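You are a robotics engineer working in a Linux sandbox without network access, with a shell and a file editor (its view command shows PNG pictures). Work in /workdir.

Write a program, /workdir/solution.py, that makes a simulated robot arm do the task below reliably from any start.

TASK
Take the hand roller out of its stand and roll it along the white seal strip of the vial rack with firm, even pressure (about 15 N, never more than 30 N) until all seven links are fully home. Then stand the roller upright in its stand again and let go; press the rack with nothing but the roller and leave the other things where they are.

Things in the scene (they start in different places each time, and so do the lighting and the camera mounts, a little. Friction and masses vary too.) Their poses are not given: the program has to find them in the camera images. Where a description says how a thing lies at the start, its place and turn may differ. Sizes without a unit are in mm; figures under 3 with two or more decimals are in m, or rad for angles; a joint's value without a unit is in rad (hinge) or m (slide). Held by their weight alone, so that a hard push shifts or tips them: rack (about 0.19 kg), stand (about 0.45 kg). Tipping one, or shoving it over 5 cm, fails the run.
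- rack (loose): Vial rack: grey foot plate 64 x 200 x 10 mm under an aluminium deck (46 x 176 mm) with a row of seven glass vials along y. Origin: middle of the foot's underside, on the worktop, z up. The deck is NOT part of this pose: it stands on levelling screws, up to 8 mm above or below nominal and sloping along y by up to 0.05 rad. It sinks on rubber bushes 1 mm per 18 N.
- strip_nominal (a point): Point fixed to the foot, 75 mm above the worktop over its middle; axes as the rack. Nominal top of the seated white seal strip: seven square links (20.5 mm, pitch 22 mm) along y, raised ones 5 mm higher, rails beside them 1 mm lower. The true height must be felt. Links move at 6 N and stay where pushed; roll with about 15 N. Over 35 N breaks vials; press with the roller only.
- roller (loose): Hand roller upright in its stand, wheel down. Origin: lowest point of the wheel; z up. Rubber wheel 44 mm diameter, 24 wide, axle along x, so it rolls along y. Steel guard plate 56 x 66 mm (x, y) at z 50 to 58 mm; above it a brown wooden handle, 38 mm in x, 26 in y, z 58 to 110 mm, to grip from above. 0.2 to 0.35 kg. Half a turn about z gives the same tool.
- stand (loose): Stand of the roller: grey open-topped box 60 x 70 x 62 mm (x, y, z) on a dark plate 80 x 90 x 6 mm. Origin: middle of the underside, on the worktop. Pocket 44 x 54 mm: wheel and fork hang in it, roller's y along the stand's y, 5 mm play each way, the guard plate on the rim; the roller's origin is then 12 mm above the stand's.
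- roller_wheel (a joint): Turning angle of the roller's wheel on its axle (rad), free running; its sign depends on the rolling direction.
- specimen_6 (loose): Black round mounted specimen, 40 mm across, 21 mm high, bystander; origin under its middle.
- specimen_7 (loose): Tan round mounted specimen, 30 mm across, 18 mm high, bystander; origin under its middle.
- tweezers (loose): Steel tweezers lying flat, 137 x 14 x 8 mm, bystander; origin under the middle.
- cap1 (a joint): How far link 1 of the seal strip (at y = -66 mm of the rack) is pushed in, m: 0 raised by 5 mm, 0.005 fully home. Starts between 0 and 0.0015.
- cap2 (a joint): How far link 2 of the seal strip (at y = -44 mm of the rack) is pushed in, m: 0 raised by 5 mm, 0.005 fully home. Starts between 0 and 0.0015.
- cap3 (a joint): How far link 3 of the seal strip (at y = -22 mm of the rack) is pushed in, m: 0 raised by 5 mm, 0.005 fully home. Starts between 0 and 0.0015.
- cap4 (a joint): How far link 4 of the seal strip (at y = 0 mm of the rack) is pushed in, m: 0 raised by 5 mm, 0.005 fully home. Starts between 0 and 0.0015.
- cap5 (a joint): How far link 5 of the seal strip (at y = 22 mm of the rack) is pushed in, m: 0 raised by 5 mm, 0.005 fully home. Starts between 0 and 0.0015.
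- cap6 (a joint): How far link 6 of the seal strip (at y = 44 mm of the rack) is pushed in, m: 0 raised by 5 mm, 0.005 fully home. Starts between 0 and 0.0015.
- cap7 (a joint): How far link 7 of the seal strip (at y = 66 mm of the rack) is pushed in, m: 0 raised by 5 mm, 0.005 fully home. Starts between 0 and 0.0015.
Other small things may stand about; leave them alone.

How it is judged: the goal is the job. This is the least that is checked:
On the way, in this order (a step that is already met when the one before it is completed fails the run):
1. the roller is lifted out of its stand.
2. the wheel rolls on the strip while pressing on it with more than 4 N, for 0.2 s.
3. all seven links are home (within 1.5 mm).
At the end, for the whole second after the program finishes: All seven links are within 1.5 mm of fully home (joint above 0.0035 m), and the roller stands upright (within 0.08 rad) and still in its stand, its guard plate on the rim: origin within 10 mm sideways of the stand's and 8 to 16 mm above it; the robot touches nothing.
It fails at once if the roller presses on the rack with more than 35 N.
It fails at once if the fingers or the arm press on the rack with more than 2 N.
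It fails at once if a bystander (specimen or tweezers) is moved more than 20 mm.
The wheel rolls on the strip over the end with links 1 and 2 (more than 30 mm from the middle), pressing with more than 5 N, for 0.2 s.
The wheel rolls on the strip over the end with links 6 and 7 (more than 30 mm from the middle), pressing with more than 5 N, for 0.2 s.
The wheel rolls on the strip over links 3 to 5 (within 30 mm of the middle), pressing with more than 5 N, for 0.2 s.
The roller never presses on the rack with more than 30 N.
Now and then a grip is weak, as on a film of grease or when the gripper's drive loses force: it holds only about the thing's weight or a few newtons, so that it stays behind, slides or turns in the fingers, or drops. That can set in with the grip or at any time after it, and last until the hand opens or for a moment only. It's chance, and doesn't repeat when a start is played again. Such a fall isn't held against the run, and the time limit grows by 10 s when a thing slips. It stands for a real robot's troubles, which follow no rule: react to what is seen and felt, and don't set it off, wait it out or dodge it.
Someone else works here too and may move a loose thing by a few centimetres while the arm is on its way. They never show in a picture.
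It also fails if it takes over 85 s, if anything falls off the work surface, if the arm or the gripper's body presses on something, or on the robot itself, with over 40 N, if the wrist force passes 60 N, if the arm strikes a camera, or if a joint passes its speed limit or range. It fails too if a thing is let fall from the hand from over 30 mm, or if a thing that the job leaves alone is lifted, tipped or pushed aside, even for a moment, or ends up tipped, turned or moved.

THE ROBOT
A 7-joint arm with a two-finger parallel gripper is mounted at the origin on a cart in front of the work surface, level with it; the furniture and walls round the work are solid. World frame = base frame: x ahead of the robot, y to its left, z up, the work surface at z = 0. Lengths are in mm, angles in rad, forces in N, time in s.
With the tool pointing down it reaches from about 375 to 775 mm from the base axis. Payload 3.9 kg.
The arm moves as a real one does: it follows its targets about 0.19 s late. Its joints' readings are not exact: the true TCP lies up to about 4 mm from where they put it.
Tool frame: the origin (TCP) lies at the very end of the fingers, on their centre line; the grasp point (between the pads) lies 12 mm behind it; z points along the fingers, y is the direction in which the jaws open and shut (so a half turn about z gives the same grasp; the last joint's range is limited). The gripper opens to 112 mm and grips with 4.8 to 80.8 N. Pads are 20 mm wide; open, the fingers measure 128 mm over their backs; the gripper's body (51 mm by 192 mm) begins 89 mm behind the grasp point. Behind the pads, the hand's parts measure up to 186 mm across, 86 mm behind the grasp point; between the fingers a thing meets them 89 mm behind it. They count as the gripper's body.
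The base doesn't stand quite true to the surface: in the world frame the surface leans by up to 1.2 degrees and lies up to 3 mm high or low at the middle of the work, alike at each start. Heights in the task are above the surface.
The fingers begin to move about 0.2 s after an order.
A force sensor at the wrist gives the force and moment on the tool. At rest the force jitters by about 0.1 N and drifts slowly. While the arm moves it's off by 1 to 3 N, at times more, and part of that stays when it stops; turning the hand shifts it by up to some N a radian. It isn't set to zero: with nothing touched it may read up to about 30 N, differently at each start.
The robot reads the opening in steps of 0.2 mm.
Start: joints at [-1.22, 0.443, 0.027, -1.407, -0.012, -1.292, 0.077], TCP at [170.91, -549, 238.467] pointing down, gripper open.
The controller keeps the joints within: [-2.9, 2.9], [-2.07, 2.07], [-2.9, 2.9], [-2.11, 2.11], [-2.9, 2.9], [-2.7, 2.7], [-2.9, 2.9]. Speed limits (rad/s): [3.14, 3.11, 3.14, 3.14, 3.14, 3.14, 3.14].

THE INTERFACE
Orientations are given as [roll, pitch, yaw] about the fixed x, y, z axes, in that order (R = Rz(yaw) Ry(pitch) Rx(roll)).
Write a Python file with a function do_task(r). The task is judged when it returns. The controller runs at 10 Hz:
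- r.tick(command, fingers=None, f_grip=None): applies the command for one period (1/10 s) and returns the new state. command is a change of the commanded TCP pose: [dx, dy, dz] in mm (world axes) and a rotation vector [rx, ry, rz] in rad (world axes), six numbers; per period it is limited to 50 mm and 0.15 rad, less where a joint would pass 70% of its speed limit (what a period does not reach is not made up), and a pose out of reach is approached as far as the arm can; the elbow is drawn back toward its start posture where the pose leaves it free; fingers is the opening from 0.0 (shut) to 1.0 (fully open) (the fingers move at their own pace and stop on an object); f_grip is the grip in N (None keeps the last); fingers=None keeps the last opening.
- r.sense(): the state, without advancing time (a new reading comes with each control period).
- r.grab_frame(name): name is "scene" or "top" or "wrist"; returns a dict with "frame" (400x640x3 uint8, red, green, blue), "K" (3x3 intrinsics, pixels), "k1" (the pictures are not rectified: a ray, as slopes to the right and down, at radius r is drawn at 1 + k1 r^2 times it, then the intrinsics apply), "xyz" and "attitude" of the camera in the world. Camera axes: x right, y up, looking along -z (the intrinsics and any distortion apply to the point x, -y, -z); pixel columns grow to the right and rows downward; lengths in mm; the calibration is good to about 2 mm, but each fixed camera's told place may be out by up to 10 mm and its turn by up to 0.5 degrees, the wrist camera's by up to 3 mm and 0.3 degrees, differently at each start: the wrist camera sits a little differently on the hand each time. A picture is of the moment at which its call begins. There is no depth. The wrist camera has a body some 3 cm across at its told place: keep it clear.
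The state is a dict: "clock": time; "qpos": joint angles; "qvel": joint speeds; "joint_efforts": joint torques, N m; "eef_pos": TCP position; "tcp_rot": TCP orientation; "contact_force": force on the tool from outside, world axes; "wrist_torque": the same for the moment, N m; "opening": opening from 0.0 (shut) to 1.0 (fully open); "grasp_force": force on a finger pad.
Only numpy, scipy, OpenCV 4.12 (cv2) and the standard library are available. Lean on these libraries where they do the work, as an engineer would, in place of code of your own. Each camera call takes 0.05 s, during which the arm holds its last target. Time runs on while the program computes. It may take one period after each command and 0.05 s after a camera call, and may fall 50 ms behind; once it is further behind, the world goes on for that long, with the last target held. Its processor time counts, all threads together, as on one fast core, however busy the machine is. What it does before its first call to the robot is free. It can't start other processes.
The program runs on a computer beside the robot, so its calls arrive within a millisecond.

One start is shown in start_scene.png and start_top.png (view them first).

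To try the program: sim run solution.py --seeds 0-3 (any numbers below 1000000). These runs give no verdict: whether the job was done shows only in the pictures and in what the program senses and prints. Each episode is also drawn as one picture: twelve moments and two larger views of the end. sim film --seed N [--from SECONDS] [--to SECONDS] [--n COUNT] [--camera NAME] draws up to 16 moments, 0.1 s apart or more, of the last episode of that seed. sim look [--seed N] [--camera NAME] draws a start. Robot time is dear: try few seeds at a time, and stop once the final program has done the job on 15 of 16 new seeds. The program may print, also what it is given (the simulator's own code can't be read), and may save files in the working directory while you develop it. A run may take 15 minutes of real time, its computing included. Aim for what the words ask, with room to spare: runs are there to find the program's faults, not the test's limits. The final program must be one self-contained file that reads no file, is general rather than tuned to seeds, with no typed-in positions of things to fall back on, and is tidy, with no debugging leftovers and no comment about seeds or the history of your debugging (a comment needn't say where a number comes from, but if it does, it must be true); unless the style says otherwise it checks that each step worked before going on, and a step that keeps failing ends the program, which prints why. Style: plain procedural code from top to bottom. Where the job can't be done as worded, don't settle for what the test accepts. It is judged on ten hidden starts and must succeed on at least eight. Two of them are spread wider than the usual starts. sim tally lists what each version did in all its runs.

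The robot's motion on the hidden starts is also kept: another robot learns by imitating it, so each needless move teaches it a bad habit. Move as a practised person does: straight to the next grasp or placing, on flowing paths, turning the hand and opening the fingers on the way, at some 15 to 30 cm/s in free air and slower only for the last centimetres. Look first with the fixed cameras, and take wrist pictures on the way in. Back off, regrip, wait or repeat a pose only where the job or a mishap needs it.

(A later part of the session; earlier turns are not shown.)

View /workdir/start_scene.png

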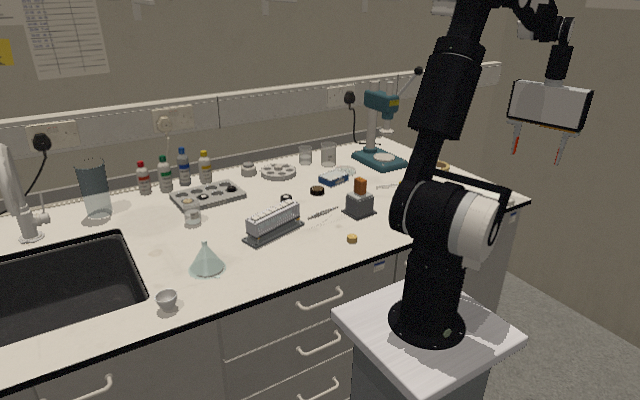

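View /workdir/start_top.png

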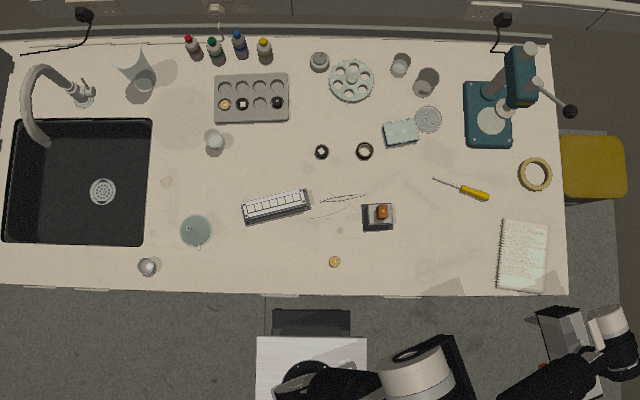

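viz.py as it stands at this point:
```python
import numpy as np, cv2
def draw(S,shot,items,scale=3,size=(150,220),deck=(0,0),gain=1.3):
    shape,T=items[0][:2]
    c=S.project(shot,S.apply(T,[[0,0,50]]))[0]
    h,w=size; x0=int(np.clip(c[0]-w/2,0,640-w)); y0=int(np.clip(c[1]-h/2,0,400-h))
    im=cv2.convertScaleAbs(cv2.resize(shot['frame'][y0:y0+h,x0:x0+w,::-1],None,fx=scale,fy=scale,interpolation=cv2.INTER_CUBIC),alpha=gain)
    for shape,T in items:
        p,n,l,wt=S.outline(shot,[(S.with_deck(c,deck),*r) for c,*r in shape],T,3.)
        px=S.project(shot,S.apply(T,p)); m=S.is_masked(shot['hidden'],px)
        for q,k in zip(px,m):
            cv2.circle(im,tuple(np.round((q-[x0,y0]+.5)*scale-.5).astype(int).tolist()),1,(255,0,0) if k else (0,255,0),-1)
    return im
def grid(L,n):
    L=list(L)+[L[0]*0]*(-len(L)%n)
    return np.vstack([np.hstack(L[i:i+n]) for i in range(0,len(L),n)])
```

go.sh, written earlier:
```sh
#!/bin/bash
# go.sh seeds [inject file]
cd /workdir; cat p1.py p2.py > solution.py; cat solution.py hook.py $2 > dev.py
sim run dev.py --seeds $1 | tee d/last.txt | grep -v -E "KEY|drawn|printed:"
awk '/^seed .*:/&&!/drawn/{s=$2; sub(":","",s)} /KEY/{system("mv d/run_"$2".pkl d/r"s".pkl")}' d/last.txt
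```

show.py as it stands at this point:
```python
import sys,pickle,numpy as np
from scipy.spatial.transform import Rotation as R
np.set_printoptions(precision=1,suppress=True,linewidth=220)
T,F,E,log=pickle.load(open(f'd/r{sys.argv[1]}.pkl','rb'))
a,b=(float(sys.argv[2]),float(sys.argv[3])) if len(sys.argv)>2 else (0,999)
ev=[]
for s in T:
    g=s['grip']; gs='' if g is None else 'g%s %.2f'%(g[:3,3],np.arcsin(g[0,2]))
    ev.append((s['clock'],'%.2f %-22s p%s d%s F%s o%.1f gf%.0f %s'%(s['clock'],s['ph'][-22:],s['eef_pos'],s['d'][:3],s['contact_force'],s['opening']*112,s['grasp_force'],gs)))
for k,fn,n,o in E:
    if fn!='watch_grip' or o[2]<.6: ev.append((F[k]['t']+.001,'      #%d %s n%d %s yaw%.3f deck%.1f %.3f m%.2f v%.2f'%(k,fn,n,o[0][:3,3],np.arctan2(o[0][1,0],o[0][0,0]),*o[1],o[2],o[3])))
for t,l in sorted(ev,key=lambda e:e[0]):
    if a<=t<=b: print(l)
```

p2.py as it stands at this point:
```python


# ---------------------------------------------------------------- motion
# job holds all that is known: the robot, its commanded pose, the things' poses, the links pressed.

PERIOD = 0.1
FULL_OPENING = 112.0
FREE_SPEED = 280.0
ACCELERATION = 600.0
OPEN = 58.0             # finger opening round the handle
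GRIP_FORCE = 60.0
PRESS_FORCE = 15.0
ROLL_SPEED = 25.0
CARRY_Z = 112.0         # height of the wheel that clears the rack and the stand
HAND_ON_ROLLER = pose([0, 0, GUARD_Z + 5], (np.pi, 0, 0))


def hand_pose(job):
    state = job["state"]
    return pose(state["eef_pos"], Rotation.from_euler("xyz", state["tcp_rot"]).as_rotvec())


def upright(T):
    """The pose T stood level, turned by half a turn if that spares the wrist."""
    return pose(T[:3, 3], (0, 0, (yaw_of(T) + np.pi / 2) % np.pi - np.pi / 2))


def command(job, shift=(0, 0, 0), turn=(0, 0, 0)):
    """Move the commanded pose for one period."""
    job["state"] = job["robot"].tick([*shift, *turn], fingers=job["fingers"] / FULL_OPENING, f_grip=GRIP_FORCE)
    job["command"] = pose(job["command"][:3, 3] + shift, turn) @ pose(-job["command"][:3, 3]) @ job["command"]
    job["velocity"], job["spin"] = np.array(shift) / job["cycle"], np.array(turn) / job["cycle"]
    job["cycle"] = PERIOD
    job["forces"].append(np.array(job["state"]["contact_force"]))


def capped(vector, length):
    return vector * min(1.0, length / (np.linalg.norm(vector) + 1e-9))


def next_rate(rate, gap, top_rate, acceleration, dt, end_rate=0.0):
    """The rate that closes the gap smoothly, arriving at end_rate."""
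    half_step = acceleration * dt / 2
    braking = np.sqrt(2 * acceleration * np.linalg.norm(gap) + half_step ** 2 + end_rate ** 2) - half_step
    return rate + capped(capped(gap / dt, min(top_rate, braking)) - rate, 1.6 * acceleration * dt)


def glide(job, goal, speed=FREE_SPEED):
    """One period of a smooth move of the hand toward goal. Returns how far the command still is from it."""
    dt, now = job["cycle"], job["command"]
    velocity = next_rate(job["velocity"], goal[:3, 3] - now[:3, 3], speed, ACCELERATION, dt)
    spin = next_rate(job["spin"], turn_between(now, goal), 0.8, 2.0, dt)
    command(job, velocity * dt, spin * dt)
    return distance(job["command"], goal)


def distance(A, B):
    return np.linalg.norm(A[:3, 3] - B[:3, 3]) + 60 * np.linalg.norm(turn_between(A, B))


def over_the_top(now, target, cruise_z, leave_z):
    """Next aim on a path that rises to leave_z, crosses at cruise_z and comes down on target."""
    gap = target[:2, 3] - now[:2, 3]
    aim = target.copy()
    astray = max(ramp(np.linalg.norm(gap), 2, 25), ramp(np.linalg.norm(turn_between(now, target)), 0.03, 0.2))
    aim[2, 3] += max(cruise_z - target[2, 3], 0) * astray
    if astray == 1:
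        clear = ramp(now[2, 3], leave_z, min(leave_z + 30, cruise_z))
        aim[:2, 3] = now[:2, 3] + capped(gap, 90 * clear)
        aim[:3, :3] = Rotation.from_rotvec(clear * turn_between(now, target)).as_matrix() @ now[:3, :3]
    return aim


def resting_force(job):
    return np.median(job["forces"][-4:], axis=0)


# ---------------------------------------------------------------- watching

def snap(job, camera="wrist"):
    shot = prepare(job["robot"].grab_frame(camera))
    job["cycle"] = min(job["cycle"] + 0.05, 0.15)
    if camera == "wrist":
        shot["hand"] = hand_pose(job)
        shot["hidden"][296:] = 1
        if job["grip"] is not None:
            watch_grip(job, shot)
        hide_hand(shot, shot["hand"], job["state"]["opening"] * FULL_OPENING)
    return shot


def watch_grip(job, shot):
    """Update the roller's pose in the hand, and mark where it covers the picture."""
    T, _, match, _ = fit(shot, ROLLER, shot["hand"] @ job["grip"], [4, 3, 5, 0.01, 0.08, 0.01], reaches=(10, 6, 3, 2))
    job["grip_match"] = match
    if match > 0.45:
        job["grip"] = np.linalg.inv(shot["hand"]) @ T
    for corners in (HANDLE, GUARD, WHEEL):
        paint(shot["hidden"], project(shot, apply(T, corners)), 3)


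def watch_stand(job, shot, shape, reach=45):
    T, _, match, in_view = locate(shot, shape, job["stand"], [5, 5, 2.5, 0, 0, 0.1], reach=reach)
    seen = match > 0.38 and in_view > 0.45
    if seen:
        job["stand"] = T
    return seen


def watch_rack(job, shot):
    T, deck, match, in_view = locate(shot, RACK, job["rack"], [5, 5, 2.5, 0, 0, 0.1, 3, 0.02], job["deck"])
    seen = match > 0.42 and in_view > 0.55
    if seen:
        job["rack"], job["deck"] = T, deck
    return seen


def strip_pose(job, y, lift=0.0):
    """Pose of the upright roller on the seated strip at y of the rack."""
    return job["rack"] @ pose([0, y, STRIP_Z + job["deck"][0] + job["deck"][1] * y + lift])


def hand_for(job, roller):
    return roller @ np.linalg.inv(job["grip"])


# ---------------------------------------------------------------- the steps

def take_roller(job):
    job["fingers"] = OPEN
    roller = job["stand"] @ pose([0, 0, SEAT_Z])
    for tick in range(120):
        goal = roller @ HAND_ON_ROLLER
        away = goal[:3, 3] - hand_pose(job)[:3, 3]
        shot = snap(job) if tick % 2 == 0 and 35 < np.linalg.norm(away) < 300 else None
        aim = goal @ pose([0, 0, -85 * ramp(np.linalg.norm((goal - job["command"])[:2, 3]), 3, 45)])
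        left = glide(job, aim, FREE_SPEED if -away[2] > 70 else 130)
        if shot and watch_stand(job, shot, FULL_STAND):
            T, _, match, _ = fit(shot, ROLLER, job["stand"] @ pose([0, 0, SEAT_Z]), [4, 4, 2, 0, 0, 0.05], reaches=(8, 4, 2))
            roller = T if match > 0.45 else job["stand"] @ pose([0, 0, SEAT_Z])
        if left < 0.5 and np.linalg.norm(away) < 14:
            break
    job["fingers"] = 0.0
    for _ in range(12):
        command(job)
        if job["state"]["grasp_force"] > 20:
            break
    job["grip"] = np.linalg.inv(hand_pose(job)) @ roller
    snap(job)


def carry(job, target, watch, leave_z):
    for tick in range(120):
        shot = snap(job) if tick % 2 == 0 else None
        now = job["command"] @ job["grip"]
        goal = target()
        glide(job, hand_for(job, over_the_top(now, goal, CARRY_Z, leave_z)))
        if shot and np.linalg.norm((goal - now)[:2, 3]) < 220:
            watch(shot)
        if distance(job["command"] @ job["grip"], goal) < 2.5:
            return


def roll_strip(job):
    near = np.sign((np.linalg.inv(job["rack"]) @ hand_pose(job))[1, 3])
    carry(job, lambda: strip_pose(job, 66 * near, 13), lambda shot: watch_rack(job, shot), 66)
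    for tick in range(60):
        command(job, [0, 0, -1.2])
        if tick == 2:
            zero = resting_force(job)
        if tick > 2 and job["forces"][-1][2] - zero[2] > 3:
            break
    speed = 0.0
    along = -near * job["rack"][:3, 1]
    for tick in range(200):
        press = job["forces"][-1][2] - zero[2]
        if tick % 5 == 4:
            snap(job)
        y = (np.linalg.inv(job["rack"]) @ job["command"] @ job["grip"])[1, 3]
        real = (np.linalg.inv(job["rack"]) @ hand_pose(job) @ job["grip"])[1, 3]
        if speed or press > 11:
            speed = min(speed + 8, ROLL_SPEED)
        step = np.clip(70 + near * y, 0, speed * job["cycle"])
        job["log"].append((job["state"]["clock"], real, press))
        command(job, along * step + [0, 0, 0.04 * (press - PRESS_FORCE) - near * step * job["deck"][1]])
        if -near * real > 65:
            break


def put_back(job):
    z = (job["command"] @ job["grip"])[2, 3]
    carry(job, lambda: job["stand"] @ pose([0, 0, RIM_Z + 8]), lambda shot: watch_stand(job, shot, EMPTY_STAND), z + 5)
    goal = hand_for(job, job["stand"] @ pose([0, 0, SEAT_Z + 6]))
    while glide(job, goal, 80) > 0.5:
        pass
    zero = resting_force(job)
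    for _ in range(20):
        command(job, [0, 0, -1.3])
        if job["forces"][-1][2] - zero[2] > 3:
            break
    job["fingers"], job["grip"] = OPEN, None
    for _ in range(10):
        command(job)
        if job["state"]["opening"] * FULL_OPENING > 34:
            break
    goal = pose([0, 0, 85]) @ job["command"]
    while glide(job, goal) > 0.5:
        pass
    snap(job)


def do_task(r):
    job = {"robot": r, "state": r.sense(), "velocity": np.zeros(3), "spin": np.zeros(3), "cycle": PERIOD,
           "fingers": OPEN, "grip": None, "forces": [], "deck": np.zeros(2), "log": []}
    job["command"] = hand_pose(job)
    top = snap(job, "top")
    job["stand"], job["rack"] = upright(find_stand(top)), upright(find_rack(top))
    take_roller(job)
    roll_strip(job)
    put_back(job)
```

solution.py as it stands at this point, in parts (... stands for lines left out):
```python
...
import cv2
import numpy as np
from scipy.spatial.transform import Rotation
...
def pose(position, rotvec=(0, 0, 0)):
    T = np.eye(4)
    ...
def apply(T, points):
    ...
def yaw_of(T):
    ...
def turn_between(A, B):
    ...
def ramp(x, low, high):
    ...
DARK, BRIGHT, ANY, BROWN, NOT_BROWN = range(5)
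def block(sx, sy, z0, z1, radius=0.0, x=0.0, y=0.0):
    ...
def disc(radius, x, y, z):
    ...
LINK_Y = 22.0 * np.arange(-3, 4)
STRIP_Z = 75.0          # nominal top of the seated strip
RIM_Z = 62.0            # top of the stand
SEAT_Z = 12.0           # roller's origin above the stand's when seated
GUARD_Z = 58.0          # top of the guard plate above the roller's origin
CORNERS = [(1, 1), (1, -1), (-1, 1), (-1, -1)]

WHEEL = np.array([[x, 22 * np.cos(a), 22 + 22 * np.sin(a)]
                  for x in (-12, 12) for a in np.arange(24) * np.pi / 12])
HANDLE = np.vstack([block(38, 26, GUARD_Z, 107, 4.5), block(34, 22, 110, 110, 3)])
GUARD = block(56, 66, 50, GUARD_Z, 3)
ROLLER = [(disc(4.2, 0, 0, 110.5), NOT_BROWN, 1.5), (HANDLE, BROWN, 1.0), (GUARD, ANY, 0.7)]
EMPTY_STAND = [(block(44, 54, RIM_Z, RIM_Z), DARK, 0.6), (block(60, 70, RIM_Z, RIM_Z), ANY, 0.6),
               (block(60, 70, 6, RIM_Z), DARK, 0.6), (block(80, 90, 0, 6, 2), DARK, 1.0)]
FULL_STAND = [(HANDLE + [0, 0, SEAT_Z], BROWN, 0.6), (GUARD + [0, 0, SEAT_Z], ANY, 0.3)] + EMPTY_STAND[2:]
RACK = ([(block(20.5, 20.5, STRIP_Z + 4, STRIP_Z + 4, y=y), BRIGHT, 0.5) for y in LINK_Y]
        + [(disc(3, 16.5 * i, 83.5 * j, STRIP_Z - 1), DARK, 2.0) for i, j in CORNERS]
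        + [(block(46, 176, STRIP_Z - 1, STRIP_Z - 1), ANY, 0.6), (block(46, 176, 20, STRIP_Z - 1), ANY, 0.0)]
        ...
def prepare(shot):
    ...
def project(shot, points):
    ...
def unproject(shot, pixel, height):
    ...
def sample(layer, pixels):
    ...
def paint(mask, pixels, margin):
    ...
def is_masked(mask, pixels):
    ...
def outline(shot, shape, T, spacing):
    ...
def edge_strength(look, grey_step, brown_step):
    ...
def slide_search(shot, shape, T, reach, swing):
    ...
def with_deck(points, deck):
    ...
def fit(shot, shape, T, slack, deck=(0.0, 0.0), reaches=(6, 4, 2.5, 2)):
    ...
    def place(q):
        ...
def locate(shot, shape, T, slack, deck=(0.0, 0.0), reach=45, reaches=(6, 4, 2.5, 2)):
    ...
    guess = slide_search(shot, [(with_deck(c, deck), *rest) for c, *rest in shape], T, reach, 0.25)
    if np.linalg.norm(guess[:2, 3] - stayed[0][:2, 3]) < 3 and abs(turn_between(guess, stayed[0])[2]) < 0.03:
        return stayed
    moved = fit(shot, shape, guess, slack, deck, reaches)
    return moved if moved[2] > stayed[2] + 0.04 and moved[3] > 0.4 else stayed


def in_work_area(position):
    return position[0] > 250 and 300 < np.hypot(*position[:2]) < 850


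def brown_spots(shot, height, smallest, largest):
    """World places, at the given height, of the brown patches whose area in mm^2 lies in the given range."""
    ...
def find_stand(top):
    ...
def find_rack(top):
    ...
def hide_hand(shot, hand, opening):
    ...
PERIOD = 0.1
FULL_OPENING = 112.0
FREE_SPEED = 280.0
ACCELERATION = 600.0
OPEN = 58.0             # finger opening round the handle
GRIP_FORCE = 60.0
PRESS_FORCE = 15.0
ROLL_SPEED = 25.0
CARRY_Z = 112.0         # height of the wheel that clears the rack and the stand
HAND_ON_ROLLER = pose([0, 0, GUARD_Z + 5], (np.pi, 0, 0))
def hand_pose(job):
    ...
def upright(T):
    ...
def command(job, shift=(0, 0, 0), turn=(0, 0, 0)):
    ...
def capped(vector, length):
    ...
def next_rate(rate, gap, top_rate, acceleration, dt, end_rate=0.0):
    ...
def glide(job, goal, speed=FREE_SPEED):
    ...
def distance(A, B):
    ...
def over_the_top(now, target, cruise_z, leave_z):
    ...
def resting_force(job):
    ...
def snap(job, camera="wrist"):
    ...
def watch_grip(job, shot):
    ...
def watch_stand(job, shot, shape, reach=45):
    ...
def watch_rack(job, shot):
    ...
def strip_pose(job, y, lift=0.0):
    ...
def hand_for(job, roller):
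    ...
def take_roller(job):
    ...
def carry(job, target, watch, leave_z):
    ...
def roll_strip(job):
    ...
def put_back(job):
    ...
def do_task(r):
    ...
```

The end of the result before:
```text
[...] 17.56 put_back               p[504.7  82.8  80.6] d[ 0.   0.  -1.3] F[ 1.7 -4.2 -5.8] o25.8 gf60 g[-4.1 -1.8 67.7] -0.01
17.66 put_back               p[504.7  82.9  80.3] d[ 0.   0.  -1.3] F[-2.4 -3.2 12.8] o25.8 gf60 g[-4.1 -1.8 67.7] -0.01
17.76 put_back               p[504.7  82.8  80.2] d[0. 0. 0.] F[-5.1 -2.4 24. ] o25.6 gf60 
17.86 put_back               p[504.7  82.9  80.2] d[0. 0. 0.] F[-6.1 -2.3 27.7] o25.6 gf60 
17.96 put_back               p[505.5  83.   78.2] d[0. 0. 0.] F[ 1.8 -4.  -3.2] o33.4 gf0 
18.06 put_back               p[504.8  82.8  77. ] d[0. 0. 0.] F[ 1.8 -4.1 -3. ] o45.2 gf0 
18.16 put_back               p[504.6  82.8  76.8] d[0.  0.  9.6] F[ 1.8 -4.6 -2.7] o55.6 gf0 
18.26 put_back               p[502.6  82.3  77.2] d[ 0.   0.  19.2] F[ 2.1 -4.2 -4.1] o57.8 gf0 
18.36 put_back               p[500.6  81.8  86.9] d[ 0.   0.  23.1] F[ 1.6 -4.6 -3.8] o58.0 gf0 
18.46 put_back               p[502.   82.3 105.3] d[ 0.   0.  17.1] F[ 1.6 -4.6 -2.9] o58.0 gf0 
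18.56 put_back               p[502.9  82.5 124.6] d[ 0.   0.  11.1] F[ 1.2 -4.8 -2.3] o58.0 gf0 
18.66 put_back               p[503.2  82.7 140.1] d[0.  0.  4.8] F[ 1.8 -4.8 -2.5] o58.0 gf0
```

```bash
cd /workdir; cat > vf.py <<'E'
import sys,pickle,numpy as np,cv2, solution as S
from viz import *
T,F,E,log=pickle.load(open(f'd/r{sys.argv[1]}.pkl','rb'))
O=[]
for k in map(int,sys.argv[2].split(',')):
    f=S.prepare(dict(F[k])); it=[];deck=(0,0)
    ims=cv2.convertScaleAbs(cv2.resize(f['frame'][...,::-1],None,fx=1.5,fy=1.5,interpolation=cv2.INTER_CUBIC),alpha=1.3)
    for kk,fn,n,o in E:
        if kk==k:
            sh=S.RACK if n>10 else (S.EMPTY_STAND if n==4 else S.ROLLER)
            p,*_=S.outline(f,[(S.with_deck(c,o[1]),*r) for c,*r in sh],o[0],4.)
            for q in S.project(f,S.apply(o[0],p)): cv2.circle(ims,tuple(np.round((q+.5)*1.5-.5).astype(int).tolist()),1,(0,255,0) if n!=3 else (255,255,0),-1)
    ims=ims[:480]; b=cv2.cvtColor((f['brown'][140:320,250:430]*255).astype('u1'),8); ims[:180,-180:]=b
    cv2.putText(ims,'%d t%.1f'%(k,f['t']),(5,25),0,.8,(0,0,255),2); O.append(ims)
cv2.imwrite('d/o.png',grid(O,2))
E
python3 vf.py 1 3,5,6,10,16,30; python3 -c "
import pickle
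T,F,E,log=pickle.load(open('d/r1.pkl','rb'))
for k in (6,10,30):
  f=F[k]['frame'];print(f[215:300:8,340].tolist(),f[285,376],f[200,340])"
```

View /workdir/d/o.png

```text
[[60, 41, 31], [61, 41, 29], [60, 40, 28], [68, 43, 30], [65, 41, 27], [67, 41, 27], [74, 46, 30], [66, 41, 27], [82, 58, 32], [77, 52, 29], [69, 42, 26]] [54 51 48] [126 120 112]
[[57, 40, 31], [56, 39, 30], [55, 38, 27], [57, 37, 27], [67, 43, 29], [69, 43, 29], [74, 46, 29], [68, 42, 26], [84, 60, 33], [79, 54, 30], [71, 43, 28]] [56 53 50] [130 125 116]
[[65, 46, 35], [65, 45, 33], [64, 44, 32], [58, 39, 28], [70, 45, 31], [70, 45, 31], [77, 48, 31], [71, 45, 29], [86, 61, 34], [81, 56, 32], [73, 44, 27]] [58 55 51] [132 127 119]
```

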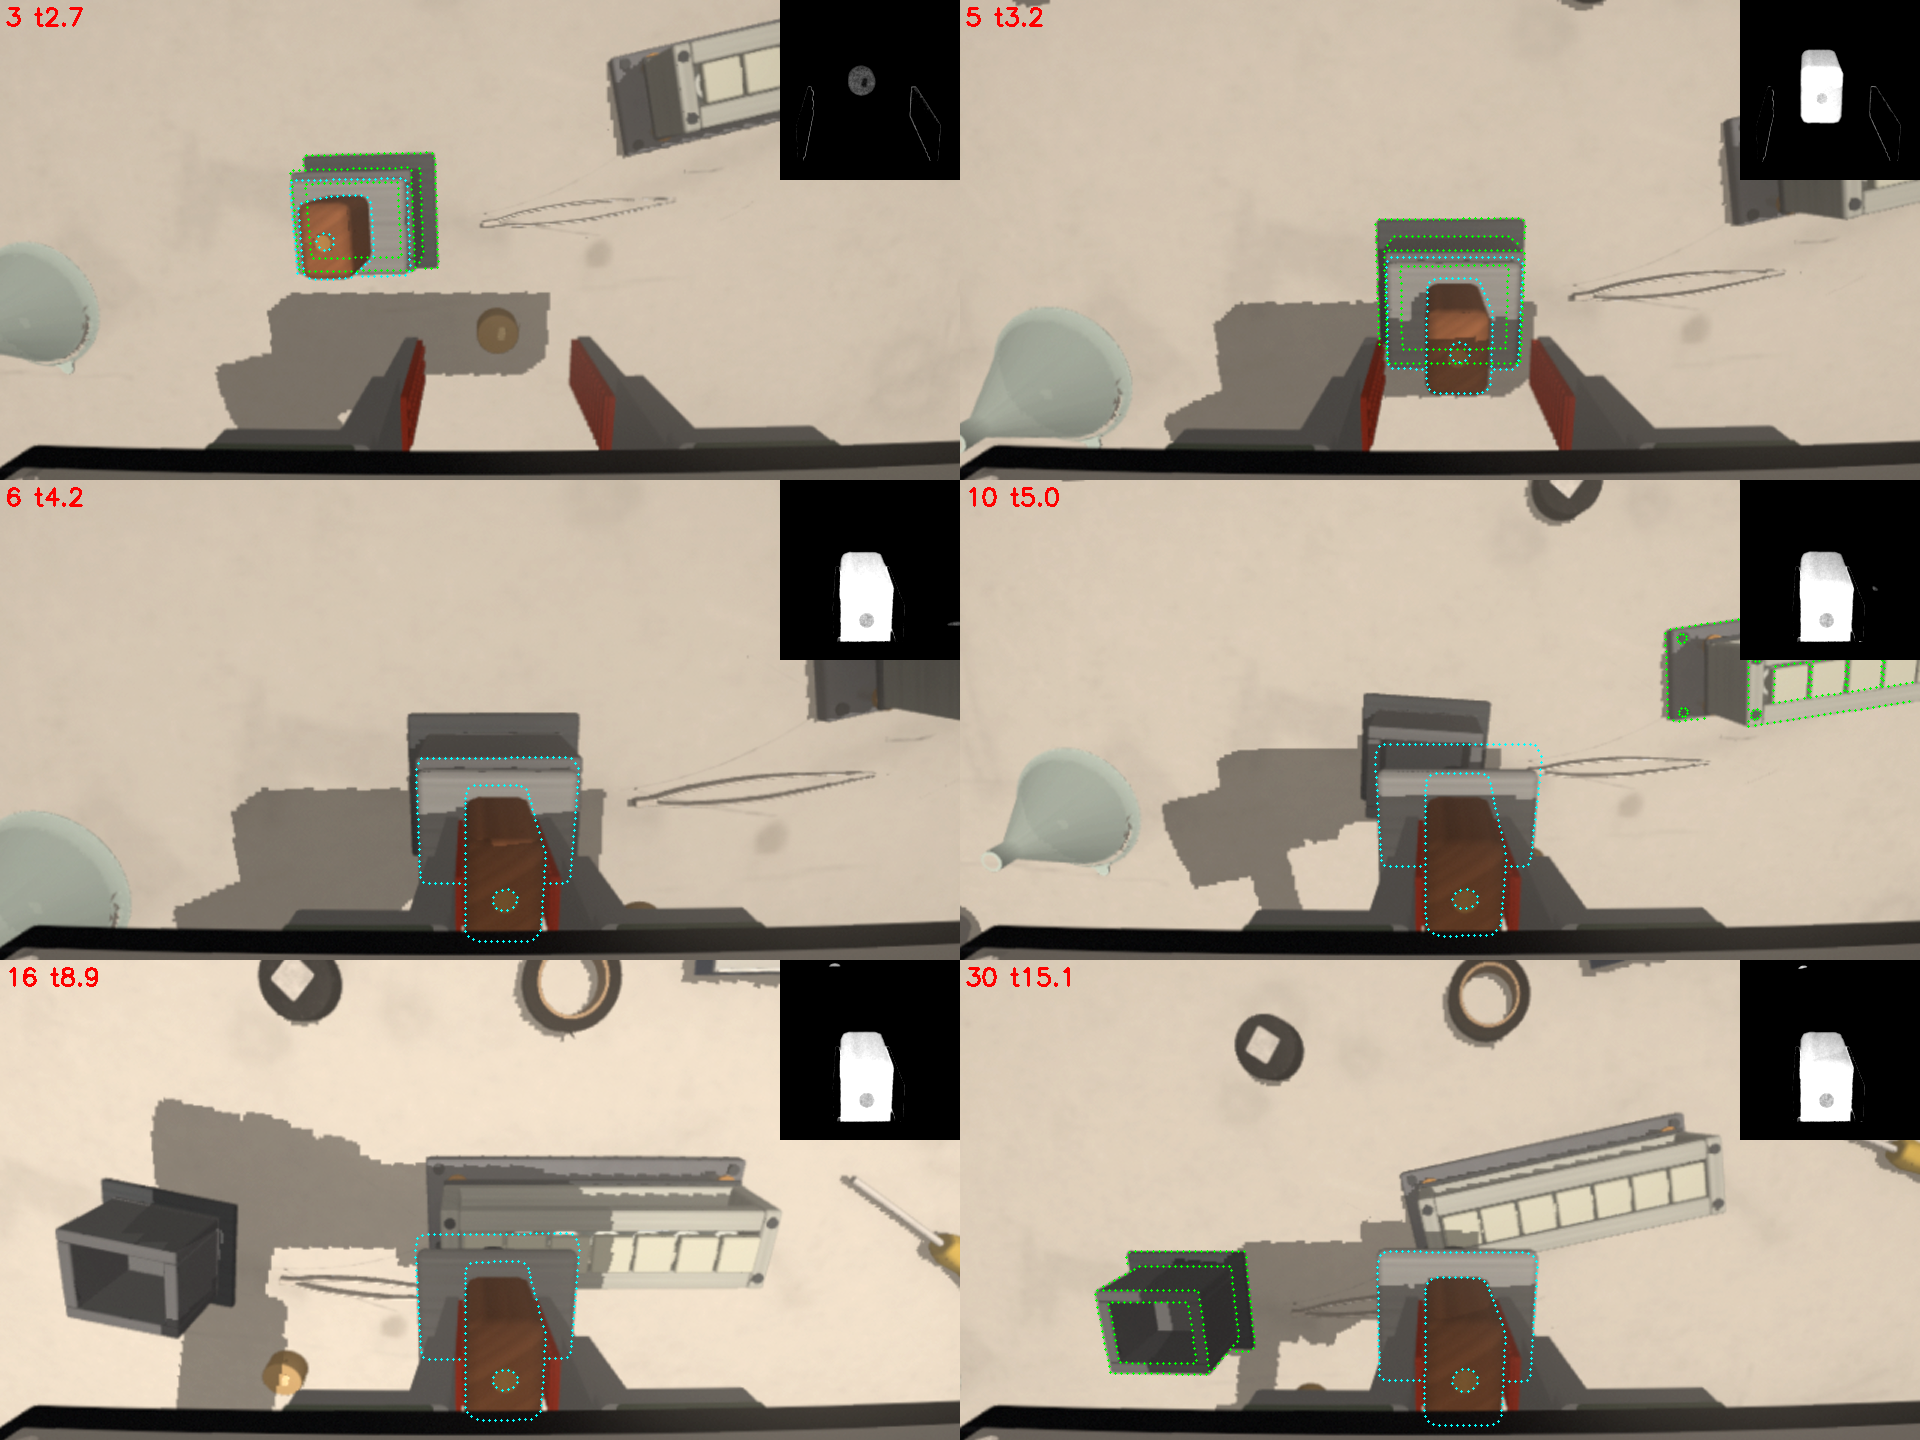

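```bash
cd /workdir; python3 - <<'E'
s=open('p1.py').read()
s=s.replace('''def in_work_area''','''def fit_roller(shot, T, slack):
    """Pose of the roller, led by the handle's colour and finished with the guard, and the handle's match."""
    T, _, match, _ = fit(shot, ROLLER[:2], T, slack, reaches=(16, 10, 5, 2.5))
    return fit(shot, ROLLER, T, np.divide(slack, 2), reaches=(2, 2))[0], match


def in_work_area''').replace("(GUARD, ANY, 0.7)]","(GUARD, ANY, 0.4)]")
open('p1.py','w').write(s)
s=open('p2.py').read()
s=s.replace('T, _, match, _ = fit(shot, ROLLER, shot["hand"] @ job["grip"], [4, 3, 5, 0.01, 0.08, 0.01], reaches=(10, 6, 3, 2))','T, match = fit_roller(shot, shot["hand"] @ job["grip"], [4, 3, 5, 0.01, 0.05, 0.01])')
s=s.replace('T, _, match, _ = fit(shot, ROLLER, job["stand"] @ pose([0, 0, SEAT_Z]), [4, 4, 2, 0, 0, 0.05], reaches=(8, 4, 2))','T, match = fit_roller(shot, job["stand"] @ pose([0, 0, SEAT_Z]), [4, 4, 2, 0, 0, 0.03])')
s=s.replace('''@ roller
    snap(job)
''','''@ roller
    snap(job)
    job["seat_z"] = (hand_pose(job) @ job["grip"])[2, 3]
''')
a=s.index('    goal = hand_for(job, job["stand"] @ pose([0, 0, SEAT_Z + 6]))'); b=s.index('    job["fingers"], job["grip"] = OPEN, None')
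s=s[:a]+'''    for _ in range(50):
        above = (job["command"] @ job["grip"])[2, 3] - job["seat_z"]
        command(job, [0, 0, -np.clip(0.35 * (above - 1), 0.6, 8)])
        if above > 10:
            zero = resting_force(job)
        if job["forces"][-1][2] - zero[2] > 3:
            break
'''+s[b:]
open('p2.py','w').write(s)
E
cat > summ.py <<'E'
import sys,pickle,numpy as np
np.set_printoptions(precision=1,suppress=True,linewidth=220)
for k in sys.argv[1:]:
    T,F,E,log=pickle.load(open(f'd/r{k}.pkl','rb'))
    print('== seed',k); ph=None
    for s in T:
        if s['ph']!=ph:
            ph=s['ph']; g=s['grip']
            print('  %.1f %s'%(s['clock'],ph),s['eef_pos'],'' if g is None else (g[:3,3],round(float(np.arcsin(g[0,2])),3)),'S',s['stand'][:3,3],'R',s['rack'][:3,3],'%.1f %.3f'%tuple(s['deck']))
    print('  grip match',np.array([o[2] for k,fn,n,o in E if n==2]).round(2).tolist())
    if log:
        L=np.array(log); m=abs(L[:,1])<62
        if m.any():
            print('  press min/mean/max',L[m,2].min().round(1),L[m,2].mean().round(1),L[:,2].max().round(1))
            R=[s for s in T if L[m,0].min()<=s['clock']<=L[m,0].max() and s['grip'] is not None]
            Y=np.array([(np.linalg.inv(s['rack'])@np.r_[s['eef_pos']-[0,0,s['grip'][2,3]],1])[1:3] for s in R]); p=np.polyfit(*Y.T,1); print('  felt deck %.1f %.3f'%(p[1]-75+.8,p[0]))
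    g=[s['grasp_force'] for s in T if s['grip'] is not None]; print('  min gf',min(g))
E
./go.sh 2-7; python3 summ.py 2 3 4 5 6 7
```

```text
seed 2: ran (19.57 s, 0.22 s of it while the program computed)
  peaks (forces smoothed over 0.04 s; joint_speed as a share of its limit): {'wrist_N': 17.45, 'joint_speed': 0.19}; upsets: ['rack was moved 19 mm at 3.3 s']
seed 3: ran (18.7 s, 0.1 s of it while the program computed)
  peaks (forces smoothed over 0.04 s; joint_speed as a share of its limit): {'wrist_N': 17.01, 'joint_speed': 0.45}; upsets: ['rack was moved 25 mm at 1.5 s']
seed 4: ran (19.62 s, 0.07 s of it while the program computed)
  peaks (forces smoothed over 0.04 s; joint_speed as a share of its limit): {'wrist_N': 17.76, 'joint_speed': 0.31}
seed 5: ran (20.04 s, 0.09 s of it while the program computed)
  peaks (forces smoothed over 0.04 s; joint_speed as a share of its limit): {'wrist_N': 17.29, 'joint_speed': 0.29}
seed 6: ran (20.16 s, 0.16 s of it while the program computed)
  peaks (forces smoothed over 0.04 s; joint_speed as a share of its limit): {'wrist_N': 19.31, 'joint_speed': 0.18}
seed 7: stopped at 36.67 s: the force at the wrist passed 60 N (36.67 s, 0.08 s of it while the program computed)
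  peaks (forces smoothed over 0.04 s; joint_speed as a share of its limit): {'wrist_N': 60.92, 'joint_speed': 0.3}
6 run
== seed 2
  0.4 take_roller [ 170.9 -548.6  237.8]  S [ 556.4 -103.7    0. ] R [541.7  92.5   0. ] 0.0 0.000
  4.0 roll_strip/carry [ 543.6 -102.1   76.7] (array([ 1.3,  0.9, 63.1]), -0.012) S [ 546.3 -103.2    3.1] R [541.7  92.5   0. ] 0.0 0.000
  5.2 roll_strip [526.7  17.4 170.2] (array([ 1. ,  0.7, 63. ]), -0.009) S [ 546.3 -103.2    3.1] R [545.3  82.4  -1.2] 14.9 -0.036
  13.9 put_back/carry [565.8 147.9 143.2] (array([ 0.8,  0.8, 63. ]), -0.007) S [ 546.3 -103.2    3.1] R [545.3  82.4  -1.2] 14.9 -0.036
  15.3 put_back [546.9 -99.4 150.9] (array([ 0.9,  0.9, 63.6]), -0.011) S [ 545.8 -104.3    3.1] R [545.3  82.4  -1.2] 14.9 -0.036
  grip match [0.46, 0.6, 0.64, 0.54, 0.71, 0.93, 1.0, 1.0, 1.0, 1.0, 1.0, 1.0, 1.0, 1.0, 1.0, 1.0, 1.0, 1.0, 1.0, 1.0, 1.0, 1.0, 1.0, 1.0, 1.0, 1.0, 1.0, 1.0, 1.0]
  press min/mean/max 15.8 17.4 20.3
  felt deck 7.3 -0.005
  min gf 59.980475306510925
== seed 3
  0.2 take_roller [ 170.8 -548.5  237.8]  S [522.1  45.6   0. ] R [ 507.2 -176.5    0. ] 0.0 0.000
  4.3 roll_strip/carry [517.3  56.9  76.7] (array([ 0.4,  0.3, 62.7]), -0.004) S [522.2  56.5   2.9] R [ 507.2 -176.5    0. ] 0.0 0.000
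  5.7 roll_strip [471.6 -80.4 165.2] (array([ 0.3,  0.1, 62.7]), -0.004) S [522.2  56.5   2.9] R [ 495.  -144.9   -3.7] 7.1 -0.017
  12.9 put_back/carry [ 522.6 -206.7  141.6] (array([ 0.3,  0.2, 62.5]), -0.004) S [522.2  56.5   2.9] R [ 495.  -144.9   -3.7] 7.1 -0.017
  14.6 put_back [521.2  55.  144.9] (array([ 0.2,  0.1, 62.8]), -0.003) S [521.6  56.8   4.7] R [ 495.  -144.9   -3.7] 7.1 -0.017
  grip match [0.8, 0.55, 0.57, 0.85, 0.79, 0.99, 1.0, 1.0, 1.0, 1.0, 1.0, 1.0, 1.0, 1.0, 1.0, 1.0, 1.0, 1.0, 1.0, 1.0, 1.0, 1.0, 1.0, 1.0, 1.0, 1.0, 1.0, 1.0, 1.0, 1.0]
  press min/mean/max 12.7 15.1 18.5
  felt deck 7.2 -0.020
  min gf 59.99717473983765
== seed 4
  0.2 take_roller [ 170.9 -548.7  237.8]  S [ 503.7 -280.4    0. ] R [621.1  72.6   0. ] 0.0 0.000
  3.4 roll_strip/carry [ 513.7 -280.4   77. ] (array([ 2.8,  0.3, 66.1]), -0.019) S [ 517.3 -282.4    4.7] R [621.1  72.6   0. ] 0.0 0.000
  5.2 roll_strip [600.2  11.8 168.4] (array([ 2.4,  0.3, 65.8]), -0.016) S [ 517.3 -282.4    4.7] R [629.   74.3  -2.9] 7.1 -0.010
  13.3 put_back/carry [654.9 137.  139.8] (array([ 1.1,  0.3, 67.5]), 0.011) S [ 517.3 -282.4    4.7] R [629.   74.3  -2.9] 7.1 -0.010
  15.5 put_back [ 518.1 -280.9  153.5] (array([ 0.6,  0.3, 68.2]), 0.013) S [ 517.1 -282.2    2.8] R [629.   74.3  -2.9] 7.1 -0.010
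  grip match [0.44, 0.46, 0.4, 0.53, 0.69, 0.98, 0.96, 0.97, 0.97, 0.97, 0.97, 0.97, 0.97, 0.97, 1.0, 0.96, 0.96, 0.96, 0.96, 0.96, 0.96, 0.96, 0.96, 0.96, 0.96, 0.96, 0.96, 0.96, 0.96, 0.95, 0.96, 0.94, 0.96, 0.96, 0.95]
  press min/mean/max 14.3 15.9 20.0
  felt deck 0.5 0.004
  min gf 22.4417781829834
== seed 5
  0.2 take_roller [ 170.8 -548.4  237.8]  S [456. 219.   0.] R [ 534.5 -278.9    0. ] 0.0 0.000
  4.7 roll_strip/carry [454.7 222.2  72.1] (array([ 1.3,  1.4, 63.7]), -0.016) S [457.2 221.5  -0.3] R [ 534.5 -278.9    0. ] 0.0 0.000
  7.1 roll_strip [ 558.1 -209.7  165.9] (array([ 0.7,  1.4, 64.4]), -0.014) S [457.2 221.5  -0.3] R [ 539.4 -277.6    0.1] 7.8 -0.040
  14.6 put_back/carry [ 518.2 -342.7  146.4] (array([ 0.5,  1.3, 64.5]), -0.013) S [457.2 221.5  -0.3] R [ 539.4 -277.6    0.1] 7.8 -0.040
  17.3 put_back [457.6 224.6 144.3] (array([ 0.7,  1.4, 64.4]), -0.014) S [456.5 220.9  -0.4] R [ 539.4 -277.6    0.1] 7.8 -0.040
  grip match [0.91, 0.55, 0.41, 0.54, 0.85, 0.77, 0.92, 0.92, 0.92, 0.94, 0.93, 0.96, 0.95, 0.93, 0.96, 0.93, 0.93, 0.94, 0.93, 0.93, 0.93, 0.95, 0.93, 0.94, 0.92, 0.95, 0.94, 0.93, 0.93, 0.93, 0.93, 0.92, 0.93, 0.92, 0.92, 0.93, 0.93, 0.92, 0.92]
  press min/mean/max 11.8 14.8 18.4
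  felt deck 5.7 -0.030
  min gf 59.9862448105705
== seed 6
  0.3 take_roller [ 170.8 -548.5  237.8]  S [588.1  97.4   0. ] R [ 409.8 -156.1    0. ] 0.0 0.000
  4.7 roll_strip/carry [585.2 103.2  77.7] (array([ 1.6,  1.6, 62.6]), -0.003) S [588.1 101.8   4.9] R [ 409.8 -156.1    0. ] 0.0 0.000
  6.3 roll_strip [430.7 -80.5 165.7] (array([ 1.5,  1.2, 62. ]), 0.001) S [588.1 101.8   4.9] R [ 411.2 -151.1   -1.6] 4.9 0.012
  14.2 put_back/carry [ 396.  -215.7  135.8] (array([ 1.6,  1.3, 61.8]), -0.001) S [588.1 101.8   4.9] R [ 411.2 -151.1   -1.6] 4.9 0.012
  16.1 put_back [586.9 106.6 150.7] (array([ 1.5,  1.3, 62.2]), -0.001) S [588.  102.3   6.7] R [ 411.2 -151.1   -1.6] 4.9 0.012
  grip match [0.82, 0.48, 0.65, 0.74, 0.74, 0.88, 0.97, 0.97, 0.97, 0.97, 0.99, 0.97, 0.96, 0.96, 0.97, 0.95, 0.97, 0.99, 0.96, 0.96, 0.97, 0.95, 0.97, 0.96, 0.96, 0.97, 0.97, 0.97, 0.97, 0.97, 0.97, 0.96]
  press min/mean/max 13.9 16.3 22.0
  felt deck 1.2 0.000
  min gf 59.89199638366699
== seed 7
  0.2 take_roller [ 170.9 -548.6  237.8]  S [ 530.  -259.5    0. ] R [605.5 198.6   0. ] 0.0 0.000
  3.5 roll_strip/carry [ 523.6 -256.    78.7] (array([ 0.4, -0. , 62.8]), -0.002) S [ 526.4 -257.2    4.8] R [605.5 198.6   0. ] 0.0 0.000
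  5.7 roll_strip [596.5 132.4 167. ] (array([-0.2, -0.1, 67.3]), 0.003) S [ 526.4 -257.2    4.8] R [600.2 200.9  -0.7] 6.7 0.003
  33.7 put_back/carry [602.8 263.6  78.4] (array([-0.2, -0.1, 67.3]), 0.003) S [ 526.4 -257.2    4.8] R [600.2 200.9  -0.7] 6.7 0.003
  36.3 put_back [ 527.9 -257.9  146.7] (array([-0.2, -0.1, 67.3]), 0.003) S [ 525.6 -257.7    5.1] R [600.2 200.9  -0.7] 6.7 0.003
  grip match [0.59, 0.52, 0.72, 0.98, 0.71, 0.85, 0.92, 0.97, 0.18, 0.21, 0.0, 0.0, 0.01, 0.0, 0.0, 0.0, 0.0, 0.0, 0.0, 0.0, 0.0, 0.0, 0.0, 0.0, 0.0, 0.0, 0.0, 0.0, 0.0, 0.0, 0.0, 0.0, 0.0, 0.0, 0.0, 0.0, 0.0, 0.01, 0.0, 0.0, 0.0, 0.0, 0.0, 0.0, 0.0, 0.0, 0.0, 0.0, 0.0, 0.0, 0.0, 0.0, 0.0, 0.0, 0.0, 0.0, 0.0, 0.0, 0.0, 0.0, 0.0, 0.0, 0.0, 0.0, 0.05, 0.08]
  press min/mean/max 13.7 14.8 20.8
  felt deck -62.2 -0.004
  min gf 0.0
```

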